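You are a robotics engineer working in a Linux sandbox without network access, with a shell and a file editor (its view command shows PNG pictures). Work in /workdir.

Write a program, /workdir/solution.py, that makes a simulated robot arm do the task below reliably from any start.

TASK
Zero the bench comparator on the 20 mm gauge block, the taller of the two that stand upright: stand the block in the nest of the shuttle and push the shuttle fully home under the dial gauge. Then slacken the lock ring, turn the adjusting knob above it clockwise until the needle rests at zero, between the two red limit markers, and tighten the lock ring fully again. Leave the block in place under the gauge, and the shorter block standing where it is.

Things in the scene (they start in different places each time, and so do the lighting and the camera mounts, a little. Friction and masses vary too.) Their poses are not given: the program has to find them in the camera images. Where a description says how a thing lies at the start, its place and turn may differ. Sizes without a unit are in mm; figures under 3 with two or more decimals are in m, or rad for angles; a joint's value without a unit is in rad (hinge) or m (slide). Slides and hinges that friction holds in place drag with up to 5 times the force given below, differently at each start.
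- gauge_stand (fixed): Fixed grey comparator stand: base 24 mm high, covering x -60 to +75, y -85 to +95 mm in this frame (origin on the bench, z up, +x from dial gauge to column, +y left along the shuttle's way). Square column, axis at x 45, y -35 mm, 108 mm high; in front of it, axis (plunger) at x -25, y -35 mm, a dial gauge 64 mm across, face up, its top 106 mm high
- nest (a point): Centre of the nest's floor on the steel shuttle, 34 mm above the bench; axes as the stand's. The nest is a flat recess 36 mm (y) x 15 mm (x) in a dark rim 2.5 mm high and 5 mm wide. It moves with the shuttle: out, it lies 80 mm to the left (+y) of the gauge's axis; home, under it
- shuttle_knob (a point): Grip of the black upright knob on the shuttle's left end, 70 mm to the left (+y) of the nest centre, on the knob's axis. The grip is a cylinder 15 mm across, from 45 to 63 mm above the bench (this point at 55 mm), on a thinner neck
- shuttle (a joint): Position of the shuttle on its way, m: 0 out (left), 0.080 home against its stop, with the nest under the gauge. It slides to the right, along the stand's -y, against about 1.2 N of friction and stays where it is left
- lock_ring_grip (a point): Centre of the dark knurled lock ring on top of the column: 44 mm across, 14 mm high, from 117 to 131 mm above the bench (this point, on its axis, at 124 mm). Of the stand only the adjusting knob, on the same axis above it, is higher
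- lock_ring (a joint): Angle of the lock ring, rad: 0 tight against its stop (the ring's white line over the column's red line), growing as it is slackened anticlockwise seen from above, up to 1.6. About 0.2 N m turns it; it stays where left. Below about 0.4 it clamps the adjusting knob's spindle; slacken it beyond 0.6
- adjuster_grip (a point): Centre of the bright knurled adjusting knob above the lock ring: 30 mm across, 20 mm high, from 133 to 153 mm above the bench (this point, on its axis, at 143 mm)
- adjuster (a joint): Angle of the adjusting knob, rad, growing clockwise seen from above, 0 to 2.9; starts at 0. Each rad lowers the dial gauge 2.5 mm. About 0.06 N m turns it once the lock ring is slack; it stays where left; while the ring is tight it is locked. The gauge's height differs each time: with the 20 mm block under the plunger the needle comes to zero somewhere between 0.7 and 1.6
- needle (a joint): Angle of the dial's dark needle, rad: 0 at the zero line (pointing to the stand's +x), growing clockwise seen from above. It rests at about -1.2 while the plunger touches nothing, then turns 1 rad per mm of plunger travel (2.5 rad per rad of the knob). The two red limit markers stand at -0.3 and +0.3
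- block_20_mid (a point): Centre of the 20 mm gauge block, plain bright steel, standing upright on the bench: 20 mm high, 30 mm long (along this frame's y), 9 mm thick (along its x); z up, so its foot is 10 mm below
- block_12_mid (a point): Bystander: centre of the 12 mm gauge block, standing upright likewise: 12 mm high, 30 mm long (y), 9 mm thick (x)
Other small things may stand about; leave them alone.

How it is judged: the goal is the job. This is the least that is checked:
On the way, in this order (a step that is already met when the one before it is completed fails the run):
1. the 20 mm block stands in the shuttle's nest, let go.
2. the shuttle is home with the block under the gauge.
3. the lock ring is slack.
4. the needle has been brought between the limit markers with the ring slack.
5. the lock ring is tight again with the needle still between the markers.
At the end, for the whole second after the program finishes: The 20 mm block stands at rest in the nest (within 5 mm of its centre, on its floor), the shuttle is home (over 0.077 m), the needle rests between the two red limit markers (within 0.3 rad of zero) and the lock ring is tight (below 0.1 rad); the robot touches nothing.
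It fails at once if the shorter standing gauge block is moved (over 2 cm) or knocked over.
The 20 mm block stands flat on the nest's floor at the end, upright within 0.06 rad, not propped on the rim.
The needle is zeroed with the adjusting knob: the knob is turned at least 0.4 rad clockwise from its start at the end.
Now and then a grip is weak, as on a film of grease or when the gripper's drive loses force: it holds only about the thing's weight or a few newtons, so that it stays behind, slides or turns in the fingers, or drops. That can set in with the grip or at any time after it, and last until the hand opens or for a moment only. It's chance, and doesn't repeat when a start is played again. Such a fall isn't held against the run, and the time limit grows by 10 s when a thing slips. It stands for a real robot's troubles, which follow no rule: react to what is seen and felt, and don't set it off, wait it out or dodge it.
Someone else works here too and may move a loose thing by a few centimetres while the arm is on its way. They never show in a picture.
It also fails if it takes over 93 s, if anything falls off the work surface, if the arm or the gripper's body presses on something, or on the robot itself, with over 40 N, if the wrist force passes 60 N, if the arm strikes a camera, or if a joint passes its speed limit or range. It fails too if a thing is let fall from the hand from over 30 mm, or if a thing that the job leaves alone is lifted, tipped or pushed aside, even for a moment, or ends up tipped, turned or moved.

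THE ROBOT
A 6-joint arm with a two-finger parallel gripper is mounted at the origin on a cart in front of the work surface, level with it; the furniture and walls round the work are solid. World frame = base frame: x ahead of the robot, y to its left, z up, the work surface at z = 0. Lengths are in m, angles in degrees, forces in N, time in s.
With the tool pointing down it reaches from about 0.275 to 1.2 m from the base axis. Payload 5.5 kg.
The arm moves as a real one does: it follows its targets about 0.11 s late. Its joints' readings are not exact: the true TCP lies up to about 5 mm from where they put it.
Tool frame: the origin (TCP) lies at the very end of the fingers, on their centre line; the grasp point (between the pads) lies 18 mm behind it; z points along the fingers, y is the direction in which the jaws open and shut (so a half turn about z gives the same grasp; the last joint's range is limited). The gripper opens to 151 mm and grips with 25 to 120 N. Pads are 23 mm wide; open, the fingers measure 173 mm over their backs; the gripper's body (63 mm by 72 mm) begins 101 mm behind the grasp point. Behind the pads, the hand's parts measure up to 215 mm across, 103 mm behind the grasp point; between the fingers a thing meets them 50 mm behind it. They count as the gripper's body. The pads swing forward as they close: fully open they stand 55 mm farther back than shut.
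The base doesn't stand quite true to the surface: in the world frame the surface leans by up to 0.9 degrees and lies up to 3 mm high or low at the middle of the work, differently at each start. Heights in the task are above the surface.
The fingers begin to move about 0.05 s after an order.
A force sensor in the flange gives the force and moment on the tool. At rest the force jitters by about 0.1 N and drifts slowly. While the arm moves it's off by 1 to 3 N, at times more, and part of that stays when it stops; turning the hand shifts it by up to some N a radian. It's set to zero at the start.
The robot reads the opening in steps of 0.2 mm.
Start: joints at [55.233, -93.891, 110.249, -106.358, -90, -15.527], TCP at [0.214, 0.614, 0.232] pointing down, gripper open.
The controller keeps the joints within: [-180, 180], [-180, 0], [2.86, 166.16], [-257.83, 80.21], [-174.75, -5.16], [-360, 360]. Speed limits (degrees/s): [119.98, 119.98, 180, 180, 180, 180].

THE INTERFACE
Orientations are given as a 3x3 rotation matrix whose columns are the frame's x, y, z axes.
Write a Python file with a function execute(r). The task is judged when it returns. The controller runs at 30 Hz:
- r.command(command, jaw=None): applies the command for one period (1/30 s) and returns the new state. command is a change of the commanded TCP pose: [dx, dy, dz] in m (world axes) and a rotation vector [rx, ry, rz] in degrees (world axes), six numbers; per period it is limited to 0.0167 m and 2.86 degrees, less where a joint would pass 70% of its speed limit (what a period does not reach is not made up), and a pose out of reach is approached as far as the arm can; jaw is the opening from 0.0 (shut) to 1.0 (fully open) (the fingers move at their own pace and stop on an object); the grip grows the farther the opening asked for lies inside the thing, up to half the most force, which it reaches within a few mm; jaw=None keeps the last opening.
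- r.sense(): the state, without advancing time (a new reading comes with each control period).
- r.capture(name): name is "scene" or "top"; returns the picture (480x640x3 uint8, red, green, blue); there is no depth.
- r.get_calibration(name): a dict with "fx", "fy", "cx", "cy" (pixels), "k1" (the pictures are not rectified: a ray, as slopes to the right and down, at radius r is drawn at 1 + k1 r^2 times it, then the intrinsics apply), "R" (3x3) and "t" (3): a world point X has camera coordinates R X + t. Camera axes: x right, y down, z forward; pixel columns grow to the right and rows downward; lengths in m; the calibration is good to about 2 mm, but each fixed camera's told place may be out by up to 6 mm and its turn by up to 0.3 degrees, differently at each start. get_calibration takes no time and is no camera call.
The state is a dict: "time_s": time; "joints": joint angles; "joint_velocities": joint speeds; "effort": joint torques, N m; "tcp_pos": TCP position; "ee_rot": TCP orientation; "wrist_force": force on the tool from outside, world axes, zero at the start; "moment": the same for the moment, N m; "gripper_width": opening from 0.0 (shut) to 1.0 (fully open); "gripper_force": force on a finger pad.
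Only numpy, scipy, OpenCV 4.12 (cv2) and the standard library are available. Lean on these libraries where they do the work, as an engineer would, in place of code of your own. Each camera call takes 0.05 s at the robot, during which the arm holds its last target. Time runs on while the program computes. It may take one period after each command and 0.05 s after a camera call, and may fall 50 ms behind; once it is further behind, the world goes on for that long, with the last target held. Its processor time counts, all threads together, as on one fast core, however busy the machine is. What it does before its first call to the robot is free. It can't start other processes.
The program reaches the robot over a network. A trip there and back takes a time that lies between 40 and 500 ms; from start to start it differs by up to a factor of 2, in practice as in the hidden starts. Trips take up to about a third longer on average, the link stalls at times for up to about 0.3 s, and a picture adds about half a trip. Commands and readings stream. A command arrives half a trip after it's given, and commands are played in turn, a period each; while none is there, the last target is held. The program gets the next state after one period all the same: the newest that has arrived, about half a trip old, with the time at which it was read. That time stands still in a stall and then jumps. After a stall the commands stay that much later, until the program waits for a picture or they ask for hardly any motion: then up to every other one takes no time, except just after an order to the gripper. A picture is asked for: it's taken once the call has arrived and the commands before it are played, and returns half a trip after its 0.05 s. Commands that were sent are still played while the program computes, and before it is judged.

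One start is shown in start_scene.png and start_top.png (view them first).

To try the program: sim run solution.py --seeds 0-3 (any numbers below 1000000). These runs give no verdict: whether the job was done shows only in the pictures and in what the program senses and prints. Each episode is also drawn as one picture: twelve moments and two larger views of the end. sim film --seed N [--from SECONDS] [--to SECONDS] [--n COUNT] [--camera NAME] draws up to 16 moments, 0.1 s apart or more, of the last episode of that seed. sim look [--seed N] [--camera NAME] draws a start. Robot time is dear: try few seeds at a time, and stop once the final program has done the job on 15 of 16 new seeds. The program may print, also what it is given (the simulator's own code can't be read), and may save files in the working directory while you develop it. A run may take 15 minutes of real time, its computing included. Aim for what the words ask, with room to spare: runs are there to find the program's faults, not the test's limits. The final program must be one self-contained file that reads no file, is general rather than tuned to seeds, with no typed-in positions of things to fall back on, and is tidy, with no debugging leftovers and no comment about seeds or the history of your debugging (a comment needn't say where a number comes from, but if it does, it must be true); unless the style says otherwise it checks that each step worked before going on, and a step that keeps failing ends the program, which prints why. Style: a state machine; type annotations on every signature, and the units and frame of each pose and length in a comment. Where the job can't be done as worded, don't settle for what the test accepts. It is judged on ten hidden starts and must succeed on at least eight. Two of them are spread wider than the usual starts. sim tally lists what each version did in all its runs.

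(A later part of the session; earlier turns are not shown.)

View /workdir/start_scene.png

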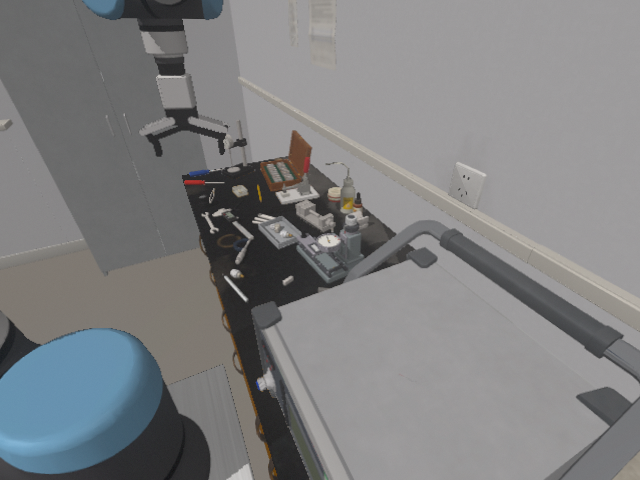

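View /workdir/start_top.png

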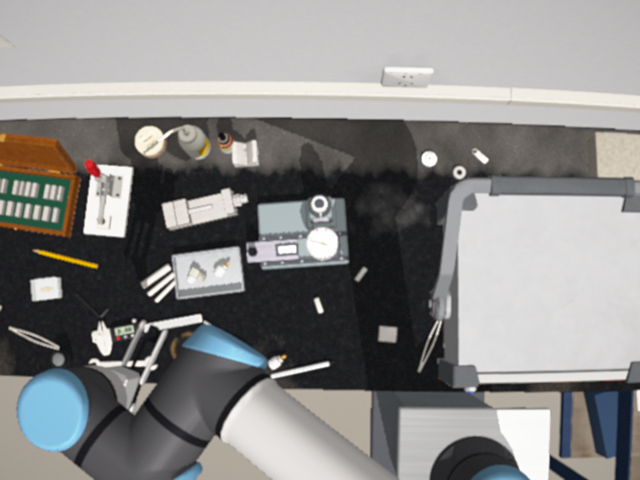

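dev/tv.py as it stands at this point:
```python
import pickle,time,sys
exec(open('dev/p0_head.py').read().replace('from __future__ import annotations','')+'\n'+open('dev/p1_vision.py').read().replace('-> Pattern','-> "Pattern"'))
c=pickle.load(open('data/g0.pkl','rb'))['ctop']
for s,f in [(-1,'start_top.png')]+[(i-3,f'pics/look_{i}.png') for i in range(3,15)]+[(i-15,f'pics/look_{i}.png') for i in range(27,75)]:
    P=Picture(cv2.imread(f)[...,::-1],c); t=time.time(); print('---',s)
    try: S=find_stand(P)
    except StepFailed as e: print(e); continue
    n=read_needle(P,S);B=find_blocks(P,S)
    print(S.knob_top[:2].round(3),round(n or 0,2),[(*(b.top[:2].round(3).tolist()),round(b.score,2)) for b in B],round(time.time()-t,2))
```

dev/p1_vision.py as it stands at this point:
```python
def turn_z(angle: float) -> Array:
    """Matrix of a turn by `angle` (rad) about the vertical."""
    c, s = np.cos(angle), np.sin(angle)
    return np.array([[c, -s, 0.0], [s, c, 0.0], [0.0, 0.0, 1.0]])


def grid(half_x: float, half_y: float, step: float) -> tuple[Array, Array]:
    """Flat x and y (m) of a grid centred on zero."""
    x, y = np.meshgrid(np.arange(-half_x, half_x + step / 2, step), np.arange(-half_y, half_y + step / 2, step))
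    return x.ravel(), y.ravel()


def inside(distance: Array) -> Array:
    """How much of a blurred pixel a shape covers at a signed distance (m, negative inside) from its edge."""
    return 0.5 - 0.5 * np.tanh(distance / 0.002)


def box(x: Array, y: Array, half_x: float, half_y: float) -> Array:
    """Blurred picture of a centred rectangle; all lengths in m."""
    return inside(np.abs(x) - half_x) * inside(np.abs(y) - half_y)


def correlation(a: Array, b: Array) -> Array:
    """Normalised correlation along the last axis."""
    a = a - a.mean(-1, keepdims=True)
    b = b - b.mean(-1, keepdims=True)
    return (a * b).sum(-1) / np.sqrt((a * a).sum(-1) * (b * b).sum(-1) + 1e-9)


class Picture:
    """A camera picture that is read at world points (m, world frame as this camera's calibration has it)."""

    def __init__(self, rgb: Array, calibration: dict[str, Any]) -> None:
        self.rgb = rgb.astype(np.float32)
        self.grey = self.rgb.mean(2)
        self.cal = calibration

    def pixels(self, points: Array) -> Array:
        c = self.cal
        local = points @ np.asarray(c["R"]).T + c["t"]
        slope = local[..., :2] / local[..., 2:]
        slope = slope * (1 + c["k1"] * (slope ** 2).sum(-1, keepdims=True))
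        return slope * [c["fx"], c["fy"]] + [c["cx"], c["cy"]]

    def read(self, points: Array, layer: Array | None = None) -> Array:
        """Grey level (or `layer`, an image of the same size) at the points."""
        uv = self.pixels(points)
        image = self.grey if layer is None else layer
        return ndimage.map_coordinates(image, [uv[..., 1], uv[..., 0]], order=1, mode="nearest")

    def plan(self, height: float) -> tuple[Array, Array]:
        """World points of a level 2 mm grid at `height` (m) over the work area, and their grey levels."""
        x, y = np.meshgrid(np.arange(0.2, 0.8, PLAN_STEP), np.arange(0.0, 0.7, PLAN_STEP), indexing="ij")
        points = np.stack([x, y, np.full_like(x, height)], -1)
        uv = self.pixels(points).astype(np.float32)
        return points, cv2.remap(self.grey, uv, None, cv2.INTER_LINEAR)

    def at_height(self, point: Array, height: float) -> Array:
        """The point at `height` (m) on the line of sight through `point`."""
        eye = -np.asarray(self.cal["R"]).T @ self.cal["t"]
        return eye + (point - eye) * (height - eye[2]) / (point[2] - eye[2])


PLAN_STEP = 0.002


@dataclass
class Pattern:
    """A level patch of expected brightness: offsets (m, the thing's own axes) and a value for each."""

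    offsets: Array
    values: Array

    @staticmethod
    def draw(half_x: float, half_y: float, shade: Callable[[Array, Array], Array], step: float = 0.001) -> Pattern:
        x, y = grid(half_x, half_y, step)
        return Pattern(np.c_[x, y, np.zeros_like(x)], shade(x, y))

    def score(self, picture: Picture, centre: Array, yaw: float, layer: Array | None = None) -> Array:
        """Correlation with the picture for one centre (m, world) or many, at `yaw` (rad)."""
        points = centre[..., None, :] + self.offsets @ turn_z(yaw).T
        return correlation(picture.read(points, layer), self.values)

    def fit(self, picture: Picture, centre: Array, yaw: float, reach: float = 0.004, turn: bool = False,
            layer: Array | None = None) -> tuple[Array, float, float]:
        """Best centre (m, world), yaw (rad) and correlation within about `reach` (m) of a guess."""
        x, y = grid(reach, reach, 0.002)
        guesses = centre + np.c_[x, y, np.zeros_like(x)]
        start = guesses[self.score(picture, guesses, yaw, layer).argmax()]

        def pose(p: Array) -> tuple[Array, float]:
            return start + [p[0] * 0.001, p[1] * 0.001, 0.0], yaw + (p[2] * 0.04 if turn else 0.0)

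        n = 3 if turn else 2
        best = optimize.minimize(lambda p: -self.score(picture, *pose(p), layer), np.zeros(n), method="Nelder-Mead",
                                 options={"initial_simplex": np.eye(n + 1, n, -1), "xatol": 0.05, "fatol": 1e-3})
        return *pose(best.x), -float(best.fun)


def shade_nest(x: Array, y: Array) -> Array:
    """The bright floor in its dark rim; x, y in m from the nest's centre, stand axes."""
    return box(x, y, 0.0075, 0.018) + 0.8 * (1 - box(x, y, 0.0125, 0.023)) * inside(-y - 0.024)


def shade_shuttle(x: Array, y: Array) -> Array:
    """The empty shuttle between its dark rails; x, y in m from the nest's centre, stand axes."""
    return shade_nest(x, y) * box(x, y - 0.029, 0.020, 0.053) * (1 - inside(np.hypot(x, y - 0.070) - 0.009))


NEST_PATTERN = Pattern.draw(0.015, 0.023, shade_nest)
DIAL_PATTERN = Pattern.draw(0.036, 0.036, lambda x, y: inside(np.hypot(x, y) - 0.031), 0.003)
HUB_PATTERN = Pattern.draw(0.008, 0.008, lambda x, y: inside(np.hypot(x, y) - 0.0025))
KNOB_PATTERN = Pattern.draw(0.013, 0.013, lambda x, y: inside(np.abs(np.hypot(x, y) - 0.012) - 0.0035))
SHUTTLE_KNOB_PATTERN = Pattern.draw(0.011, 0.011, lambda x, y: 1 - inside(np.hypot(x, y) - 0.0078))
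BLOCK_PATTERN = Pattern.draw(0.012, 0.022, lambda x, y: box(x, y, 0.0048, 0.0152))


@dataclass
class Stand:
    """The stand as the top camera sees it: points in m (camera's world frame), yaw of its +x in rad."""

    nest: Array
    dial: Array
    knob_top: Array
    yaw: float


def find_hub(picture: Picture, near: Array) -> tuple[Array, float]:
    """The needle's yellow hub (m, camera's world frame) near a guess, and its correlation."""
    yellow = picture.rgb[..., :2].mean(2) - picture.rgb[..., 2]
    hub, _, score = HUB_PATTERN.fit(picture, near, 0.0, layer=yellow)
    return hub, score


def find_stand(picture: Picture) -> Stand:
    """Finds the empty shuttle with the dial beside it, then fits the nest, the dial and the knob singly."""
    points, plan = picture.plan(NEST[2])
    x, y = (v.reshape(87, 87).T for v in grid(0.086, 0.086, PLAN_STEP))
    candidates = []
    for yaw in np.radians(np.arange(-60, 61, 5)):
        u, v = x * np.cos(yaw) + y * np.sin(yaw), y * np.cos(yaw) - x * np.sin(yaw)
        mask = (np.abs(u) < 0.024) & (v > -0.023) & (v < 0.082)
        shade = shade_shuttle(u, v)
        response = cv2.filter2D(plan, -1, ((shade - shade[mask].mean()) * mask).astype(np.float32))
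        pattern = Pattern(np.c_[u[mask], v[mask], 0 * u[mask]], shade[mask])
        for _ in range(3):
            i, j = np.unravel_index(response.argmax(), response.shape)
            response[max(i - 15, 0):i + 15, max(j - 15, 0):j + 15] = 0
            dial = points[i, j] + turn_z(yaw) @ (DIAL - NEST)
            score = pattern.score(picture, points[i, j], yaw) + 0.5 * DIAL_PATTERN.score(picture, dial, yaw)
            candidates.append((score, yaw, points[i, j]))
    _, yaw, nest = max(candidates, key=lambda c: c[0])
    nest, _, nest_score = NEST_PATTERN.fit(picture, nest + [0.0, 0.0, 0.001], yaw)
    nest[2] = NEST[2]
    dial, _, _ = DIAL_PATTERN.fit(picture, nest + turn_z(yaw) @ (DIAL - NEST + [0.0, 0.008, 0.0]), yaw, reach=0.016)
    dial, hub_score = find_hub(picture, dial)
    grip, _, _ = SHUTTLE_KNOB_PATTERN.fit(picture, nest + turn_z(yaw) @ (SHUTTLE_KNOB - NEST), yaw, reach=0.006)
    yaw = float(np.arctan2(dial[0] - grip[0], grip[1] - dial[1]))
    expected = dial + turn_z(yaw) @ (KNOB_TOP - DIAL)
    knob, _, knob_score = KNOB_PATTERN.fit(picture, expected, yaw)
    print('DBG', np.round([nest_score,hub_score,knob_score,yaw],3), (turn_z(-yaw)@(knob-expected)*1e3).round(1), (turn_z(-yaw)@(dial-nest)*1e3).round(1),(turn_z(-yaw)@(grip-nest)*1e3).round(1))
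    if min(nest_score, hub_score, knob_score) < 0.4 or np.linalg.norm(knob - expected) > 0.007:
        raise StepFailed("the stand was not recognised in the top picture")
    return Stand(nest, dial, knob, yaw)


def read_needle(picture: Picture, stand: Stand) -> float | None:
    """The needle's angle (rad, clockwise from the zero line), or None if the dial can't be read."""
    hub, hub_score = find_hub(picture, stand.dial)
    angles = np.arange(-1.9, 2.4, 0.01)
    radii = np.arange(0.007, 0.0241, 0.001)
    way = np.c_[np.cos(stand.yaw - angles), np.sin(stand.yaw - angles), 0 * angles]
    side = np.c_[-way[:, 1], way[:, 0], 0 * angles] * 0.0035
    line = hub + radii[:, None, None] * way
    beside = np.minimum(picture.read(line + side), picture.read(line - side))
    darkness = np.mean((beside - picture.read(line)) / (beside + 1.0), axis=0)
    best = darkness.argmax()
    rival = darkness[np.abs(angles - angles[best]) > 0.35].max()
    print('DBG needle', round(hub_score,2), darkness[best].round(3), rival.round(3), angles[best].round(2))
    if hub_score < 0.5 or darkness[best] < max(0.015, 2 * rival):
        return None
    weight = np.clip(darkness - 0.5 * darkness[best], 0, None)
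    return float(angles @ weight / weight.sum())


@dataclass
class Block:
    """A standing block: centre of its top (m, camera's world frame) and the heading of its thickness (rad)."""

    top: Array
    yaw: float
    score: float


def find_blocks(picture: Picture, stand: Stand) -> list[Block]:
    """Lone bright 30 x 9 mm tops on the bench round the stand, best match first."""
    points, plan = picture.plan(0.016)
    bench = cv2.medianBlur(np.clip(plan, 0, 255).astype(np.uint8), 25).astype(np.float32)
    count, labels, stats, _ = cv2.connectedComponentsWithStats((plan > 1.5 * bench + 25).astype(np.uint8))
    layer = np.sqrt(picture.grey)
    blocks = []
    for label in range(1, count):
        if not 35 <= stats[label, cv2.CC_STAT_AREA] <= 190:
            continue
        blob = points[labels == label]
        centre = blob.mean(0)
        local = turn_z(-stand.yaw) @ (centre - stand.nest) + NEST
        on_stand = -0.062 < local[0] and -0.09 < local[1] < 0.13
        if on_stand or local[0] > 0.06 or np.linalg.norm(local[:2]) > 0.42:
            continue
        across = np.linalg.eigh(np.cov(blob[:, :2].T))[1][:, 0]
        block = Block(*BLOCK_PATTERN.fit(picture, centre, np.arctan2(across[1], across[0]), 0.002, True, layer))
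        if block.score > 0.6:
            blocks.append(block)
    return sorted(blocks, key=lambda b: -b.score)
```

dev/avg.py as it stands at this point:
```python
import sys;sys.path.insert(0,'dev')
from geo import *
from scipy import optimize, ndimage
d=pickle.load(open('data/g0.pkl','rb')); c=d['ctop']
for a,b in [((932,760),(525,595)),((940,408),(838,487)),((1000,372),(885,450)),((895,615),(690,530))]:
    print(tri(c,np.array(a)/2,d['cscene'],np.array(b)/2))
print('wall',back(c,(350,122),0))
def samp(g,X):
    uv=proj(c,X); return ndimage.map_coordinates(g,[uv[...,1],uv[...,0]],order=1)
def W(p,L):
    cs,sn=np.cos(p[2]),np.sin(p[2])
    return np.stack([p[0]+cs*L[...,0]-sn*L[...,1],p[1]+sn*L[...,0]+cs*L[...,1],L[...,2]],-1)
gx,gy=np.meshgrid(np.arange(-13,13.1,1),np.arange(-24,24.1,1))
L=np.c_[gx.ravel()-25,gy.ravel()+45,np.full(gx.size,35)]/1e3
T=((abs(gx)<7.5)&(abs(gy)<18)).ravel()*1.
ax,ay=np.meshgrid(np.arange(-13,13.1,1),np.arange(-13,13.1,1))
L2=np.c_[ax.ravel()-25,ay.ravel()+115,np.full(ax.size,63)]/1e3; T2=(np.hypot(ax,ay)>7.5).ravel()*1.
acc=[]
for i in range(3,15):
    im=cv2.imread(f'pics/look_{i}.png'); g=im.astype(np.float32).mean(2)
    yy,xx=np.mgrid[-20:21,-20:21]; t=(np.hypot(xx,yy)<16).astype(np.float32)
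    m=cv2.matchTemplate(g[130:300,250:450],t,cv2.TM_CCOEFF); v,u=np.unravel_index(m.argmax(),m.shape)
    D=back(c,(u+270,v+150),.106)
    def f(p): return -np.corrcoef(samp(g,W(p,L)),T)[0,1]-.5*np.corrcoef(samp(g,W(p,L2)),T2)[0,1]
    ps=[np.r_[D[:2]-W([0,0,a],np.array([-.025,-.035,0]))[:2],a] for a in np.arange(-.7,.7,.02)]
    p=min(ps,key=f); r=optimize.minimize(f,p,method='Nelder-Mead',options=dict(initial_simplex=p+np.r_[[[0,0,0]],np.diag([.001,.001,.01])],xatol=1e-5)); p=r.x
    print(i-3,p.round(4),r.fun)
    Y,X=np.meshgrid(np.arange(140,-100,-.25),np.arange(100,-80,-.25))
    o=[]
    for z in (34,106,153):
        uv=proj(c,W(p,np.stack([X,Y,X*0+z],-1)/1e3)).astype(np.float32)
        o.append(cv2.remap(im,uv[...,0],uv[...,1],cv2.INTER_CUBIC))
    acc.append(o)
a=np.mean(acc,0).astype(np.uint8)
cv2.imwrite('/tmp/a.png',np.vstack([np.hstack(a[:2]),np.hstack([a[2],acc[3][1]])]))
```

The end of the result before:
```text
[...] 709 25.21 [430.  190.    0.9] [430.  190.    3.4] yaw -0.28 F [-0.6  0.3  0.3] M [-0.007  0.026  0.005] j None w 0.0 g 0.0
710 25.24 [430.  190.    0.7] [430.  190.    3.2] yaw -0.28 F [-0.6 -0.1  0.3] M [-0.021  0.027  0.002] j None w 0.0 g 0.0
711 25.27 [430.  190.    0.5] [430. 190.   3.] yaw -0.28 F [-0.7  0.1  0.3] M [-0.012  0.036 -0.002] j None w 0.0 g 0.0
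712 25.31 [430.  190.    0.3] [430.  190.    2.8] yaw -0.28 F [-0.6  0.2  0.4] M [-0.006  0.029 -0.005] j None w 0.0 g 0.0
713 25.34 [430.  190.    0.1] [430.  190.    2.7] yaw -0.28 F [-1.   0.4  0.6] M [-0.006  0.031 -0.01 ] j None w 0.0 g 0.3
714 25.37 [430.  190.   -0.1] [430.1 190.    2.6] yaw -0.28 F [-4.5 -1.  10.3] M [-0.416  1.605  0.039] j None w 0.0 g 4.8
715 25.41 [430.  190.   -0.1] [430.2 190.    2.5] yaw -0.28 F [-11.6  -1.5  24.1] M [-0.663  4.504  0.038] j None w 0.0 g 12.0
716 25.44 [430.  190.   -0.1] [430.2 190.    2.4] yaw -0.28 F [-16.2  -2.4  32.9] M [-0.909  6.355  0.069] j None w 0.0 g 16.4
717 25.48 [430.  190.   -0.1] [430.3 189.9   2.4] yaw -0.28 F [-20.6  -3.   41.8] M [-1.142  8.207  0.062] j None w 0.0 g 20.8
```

```bash
cd /workdir; for s in $(seq 60 139); do sim look --seed $s --camera top; done | tail -1
cat > dev/tv2.py <<'E'
import pickle,time,sys
src=open('dev/p0_head.py').read()+'\n'+open('dev/p1_vision.py').read().replace("print('DBG","(lambda *a:0)('DBG")
exec(src)
c=pickle.load(open('data/g0.pkl','rb'))['ctop']
rows=[];fs={}
for s,f in [(i-3,f'pics/look_{i}.png') for i in range(3,15)]+[(i-15,f'pics/look_{i}.png') for i in range(27,155)]:
    P=Picture(cv2.imread(f)[...,::-1],c); fs[s]=f
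    try: S=find_stand(P)
    except StepFailed as e: print(s,e); continue
    B=[b for b in find_blocks(P,S) if .27<b.top[0]<.6 and .1<b.top[1]<.52]
    if len(B)!=2 or B[1].score<.9: print(s,B)
    L=[turn_z(-S.yaw)@(b.top-S.dial)+DIAL for b in B[:2]]
    db=min(np.hypot(max(-.06-l[0],0),max(-.085-l[1],l[1]-.095,0)) for l in L)
    rows.append([s,np.linalg.norm(B[0].top-B[1].top),min(np.linalg.norm((b.top-S.dial)[:2]) for b in B),db,min(b.top[1] for b in B),max(b.top[1] for b in B),min(b.top[0] for b in B),S.knob_top[0],S.knob_top[1],S.yaw,S.nest[1]])
R=np.array(rows);np.set_printoptions(suppress=True,precision=3)
for k,n in enumerate('bb dial base ymin ymax xmin kx ky yaw nesty'.split(),1):
    o=R[:,k].argsort();print(n,R[o[:5],0],R[o[:5],k],R[o[-3:],0],R[o[-3:],k])
sel=[int(R[R[:,k].argsort()[j],0]) for k in (1,2,4,8) for j in (0,1)]+[int(R[R[:,k].argmax(),0]) for k in (5,7,8)]+[int(R[R[:,3].argmin(),0])];print(sel)
ims=[cv2.resize(cv2.imread(fs[s])[110:390,200:500],None,fx=1.6,fy=1.6,interpolation=cv2.INTER_CUBIC) for s in sel]
cv2.imwrite('/tmp/a.png',np.vstack([np.hstack(ims[i:i+4]) for i in (0,4,8)]))
E
python3 dev/tv2.py;  python3 -c "
import pickle,cv2,numpy as np
d=pickle.load(open('data/r1.pkl','rb'));p=[x[2][...,::-1] for x in d['pics']]
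cv2.imwrite('/tmp/b.png',np.hstack([cv2.resize(q,None,fx=5,fy=5,interpolation=cv2.INTER_CUBIC) for q in (p[2][50:240,360:490],p[3][60:250,340:520])]))"
```

View /tmp/a.png

View /tmp/b.png

```text
picture: /workdir/pics/look_154.png
13 [Block(top=array([0.38169862, 0.30593951, 0.016     ]), yaw=np.float64(-1.9032587014423692), score=0.9668951284335418), Block(top=array([0.44112848, 0.3526269 , 0.016     ]), yaw=np.float64(2.768383483988698), score=0.9640876963046121), Block(top=array([0.27008303, 0.41788243, 0.016     ]), yaw=np.float64(-2.575476386482111), score=0.7116303826610592), Block(top=array([0.29139101, 0.48024028, 0.016     ]), yaw=np.float64(2.6150257931453753), score=0.6914165457510821)]
23 [Block(top=array([0.35548513, 0.31598458, 0.016     ]), yaw=np.float64(-1.751224622104874), score=0.9544513435468917), Block(top=array([0.48751634, 0.35953786, 0.016     ]), yaw=np.float64(-0.7803866416460158), score=0.9464575268568554), Block(top=array([0.27018899, 0.44492138, 0.016     ]), yaw=np.float64(-2.175367605695254), score=0.6989598286373405)]
25 [Block(top=array([0.40803501, 0.27405037, 0.016     ]), yaw=np.float64(-1.755119766180871), score=0.9648534516458089), Block(top=array([0.44049849, 0.22599312, 0.016     ]), yaw=np.float64(-0.8879870585647714), score=0.9635368290100436), Block(top=array([0.27184476, 0.44084227, 0.016     ]), yaw=np.float64(-2.898459700494757), score=0.6714307111777984)]
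27 [Block(top=array([0.36377659, 0.36041602, 0.016     ]), yaw=np.float64(-1.406781740336702), score=0.9661514780036886), Block(top=array([0.49496835, 0.3764375 , 0.016     ]), yaw=np.float64(-1.7190022126184854), score=0.9550859362279547), Block(top=array([0.27287474, 0.44712198, 0.016     ]), yaw=np.float64(-2.4940513116370897), score=0.7142324926588235)]
46 [Block(top=array([0.44467251, 0.23006411, 0.016     ]), yaw=np.float64(-1.375224780557664), score=0.9494639810267563), Block(top=array([0.44169022, 0.17655553, 0.016     ]), yaw=np.float64(2.8196753111587385), score=0.9378238613609826), Block(top=array([0.48927694, 0.5114946 , 0.016     ]), yaw=np.float64(-0.3055300292862835), score=0.6228075627074454)]
63 [Block(top=array([0.33779478, 0.29321499, 0.016     ]), yaw=np.float64(-2.846952856749764), score=0.9690558894196135)]
Traceback (most recent call last):
  File "/workdir/dev/tv2.py", line 14, in <module>
    rows.append([s,np.linalg.norm(B[0].top-B[1].top),min(np.linalg.norm((b.top-S.dial)[:2]) for b in B),db,min(b.top[1] for b in B),max(b.top[1] for b in B),min(b.top[0] for b in B),S.knob_top[0],S.knob_top[1],S.yaw,S.nest[1]])
                                           ~^^^
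IndexError: list index out of range
```

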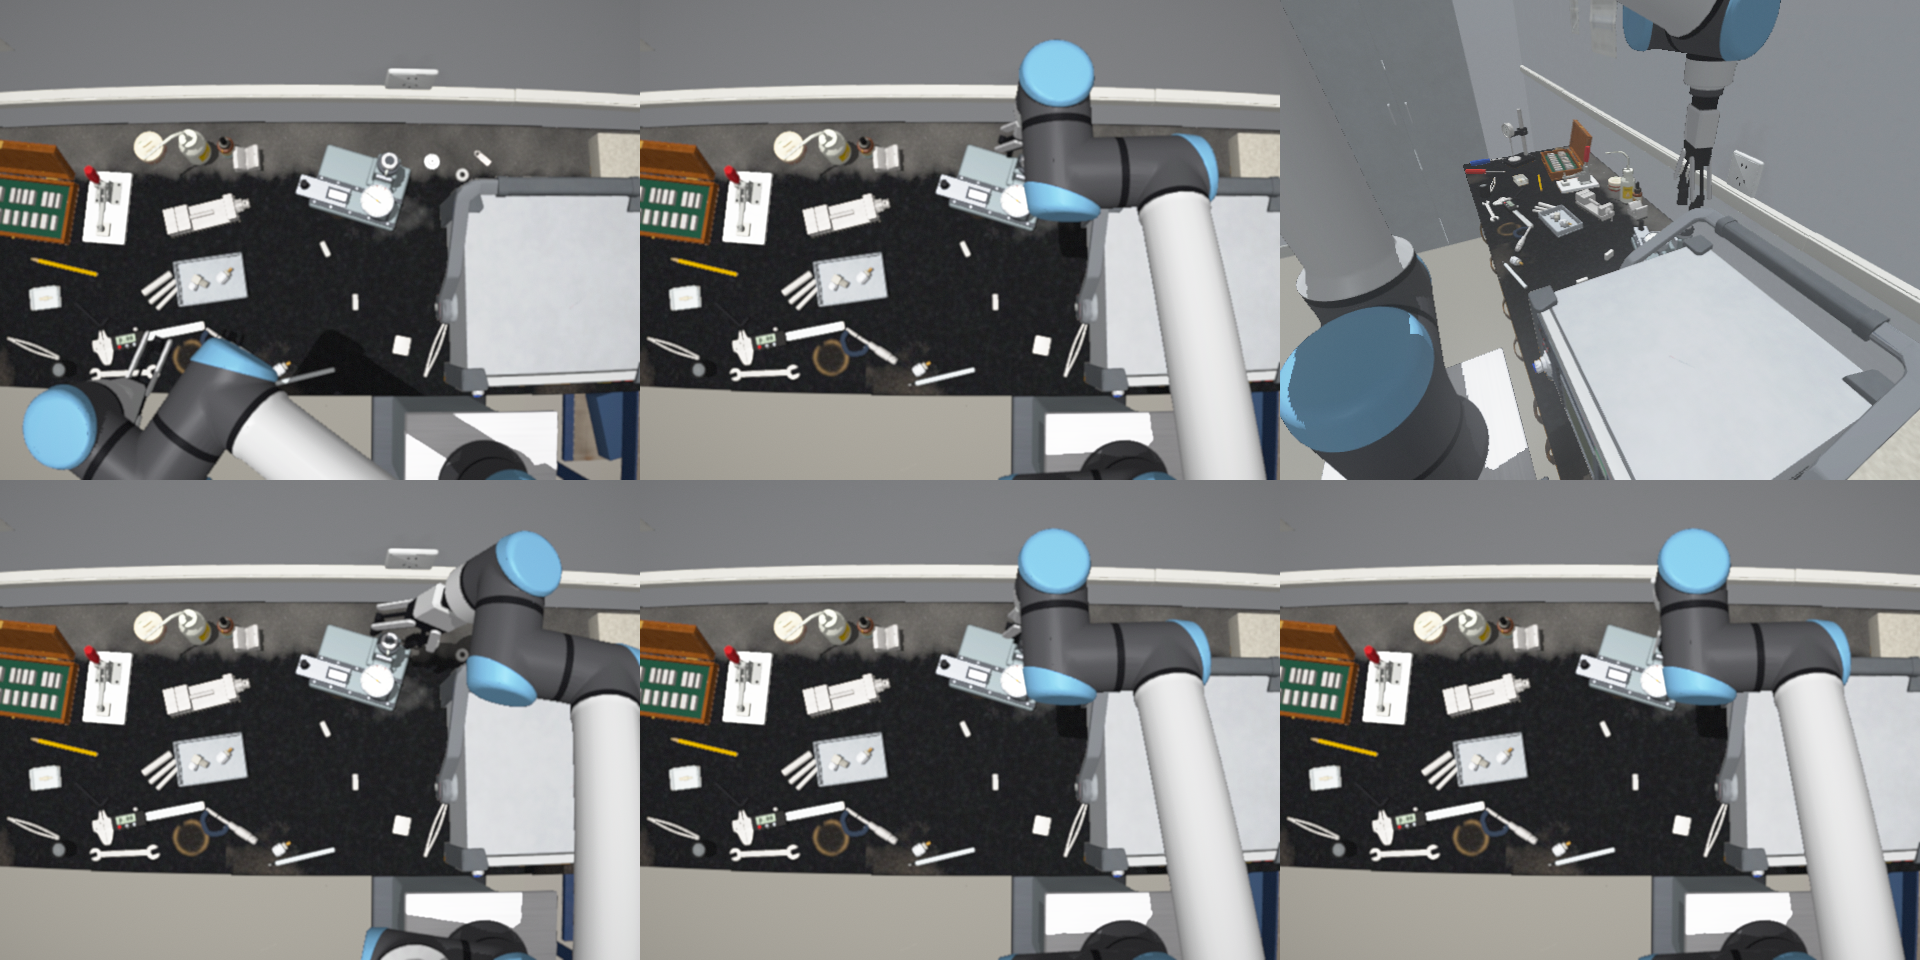

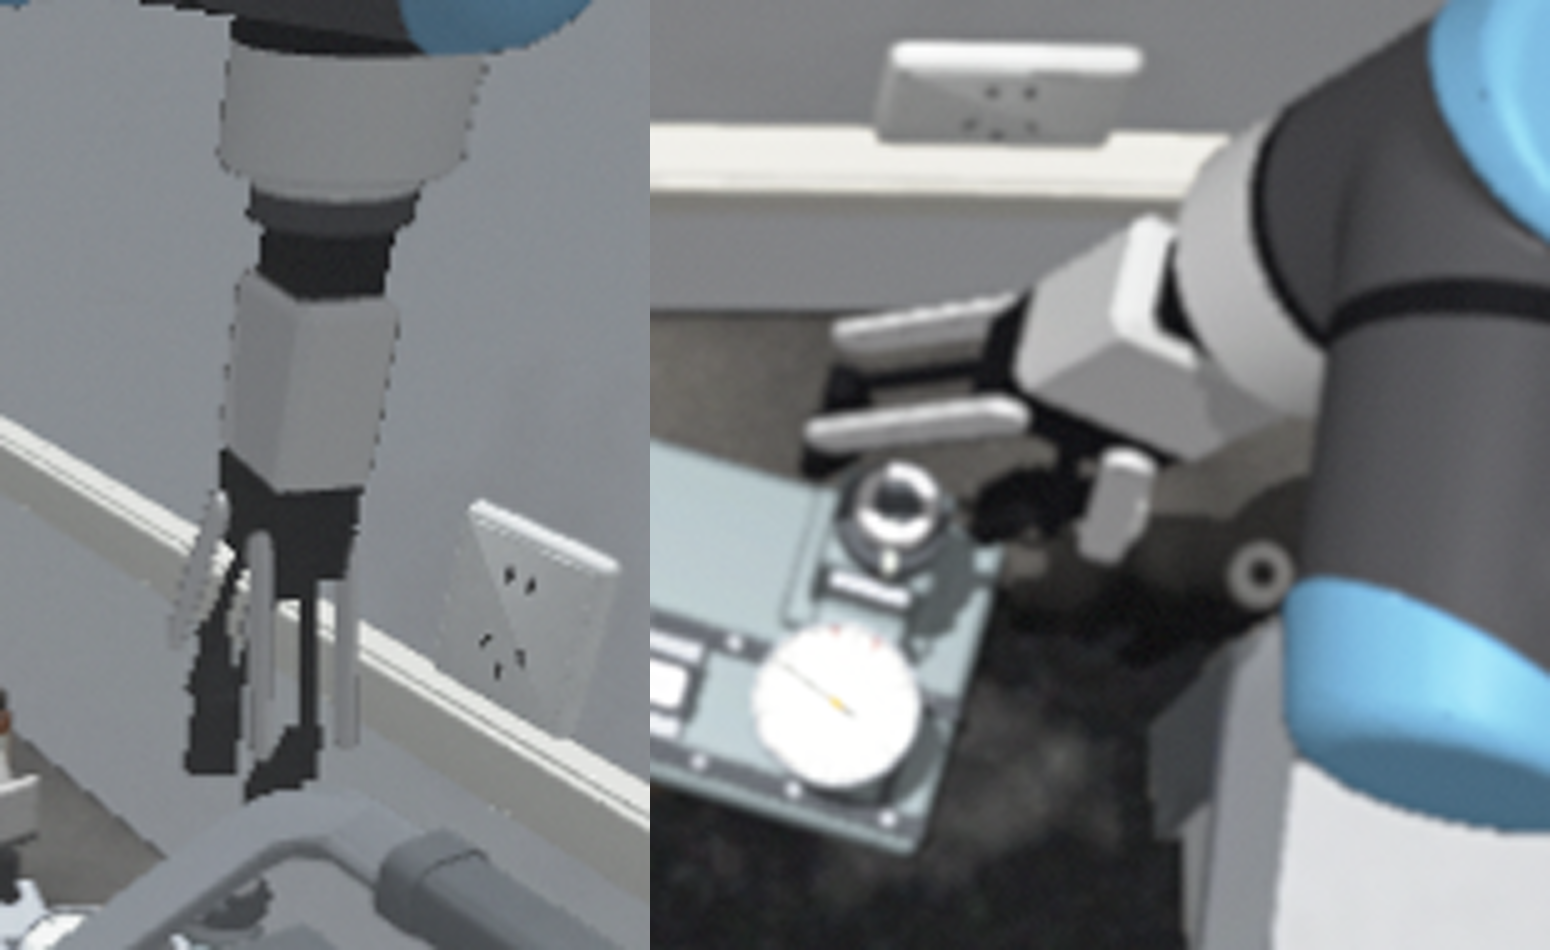

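```bash
cd /workdir; sed -i 's/if .27<b.top\[0\]<.6 and .1<b.top\[1\]<.52\]/if .25<b.top[0]<.62 and .1<b.top[1]<.52 and b.score>.8]/; s/B\[1\].score<.9: print(s,B)/B[1].score<.9: print(s,[(b.top.round(3),b.score) for b in B]); bad.append(s); continue/; s/^rows=\[\]/bad=[];rows=[]/' dev/tv2.py; cat >> dev/tv2.py <<'E'
cv2.imwrite('/tmp/b.png',np.hstack([cv2.resize(cv2.imread(fs[s])[110:390,200:500],None,fx=2,fy=2,interpolation=cv2.INTER_CUBIC) for s in bad[:3]]))
E
python3 dev/tv2.py
```

View /tmp/a.png

View /tmp/b.png

```text
63 [(array([0.338, 0.293, 0.016]), 0.9690558894196135)]
69 [(array([0.383, 0.315, 0.016]), 0.9708982105629653), (array([0.365, 0.36 , 0.016]), 0.9669542965080715), (array([0.277, 0.509, 0.016]), 0.8276180651751023)]
122 [(array([0.348, 0.315, 0.016]), 0.9624332728592998), (array([0.496, 0.27 , 0.016]), 0.9590219510308422), (array([0.259, 0.436, 0.016]), 0.8551939025200322)]
bb [60. 48. 64. 36. 46.] [0.042 0.047 0.048 0.051 0.054] [ 9. 54. 57.] [0.222 0.223 0.227]
dial [49. 13. 50. 43. 87.] [0.077 0.078 0.079 0.08  0.083] [33. 56. 16.] [0.231 0.248 0.26 ]
base [ 70.  13.  87.  49. 118.] [0.034 0.036 0.038 0.041 0.043] [105.  33.  16.] [0.18  0.184 0.189]
ymin [124.  29.  81.  45.  26.] [0.139 0.143 0.154 0.169 0.173] [132. 133.  27.] [0.338 0.344 0.36 ]
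ymax [ 48. 137.  43. 111.  46.] [0.206 0.21  0.215 0.227 0.23 ] [ 73.  58. 119.] [0.436 0.437 0.449]
xmin [134.  33.  54.  85.   3.] [0.301 0.302 0.304 0.308 0.312] [130.  91.  46.] [0.438 0.44  0.442]
kx [ 54.  37. 118.  98.  72.] [0.483 0.497 0.502 0.506 0.509] [ 31.  90. 130.] [0.696 0.704 0.705]
ky [108.  16.  36.  57. 123.] [0.176 0.179 0.182 0.183 0.184] [ 41. 132.  99.] [0.357 0.363 0.373]
yaw [ 79.  94.   0. 139.  52.] [-0.281 -0.279 -0.277 -0.276 -0.271] [ 97.  44. 126.] [0.309 0.312 0.315]
nesty [ 53. 108.  36. 107.  57.] [0.246 0.255 0.256 0.257 0.258] [ 65. 132.  99.] [0.416 0.423 0.425]
[60, 48, 49, 13, 124, 29, 108, 16, 119, 130, 99, 70]
```

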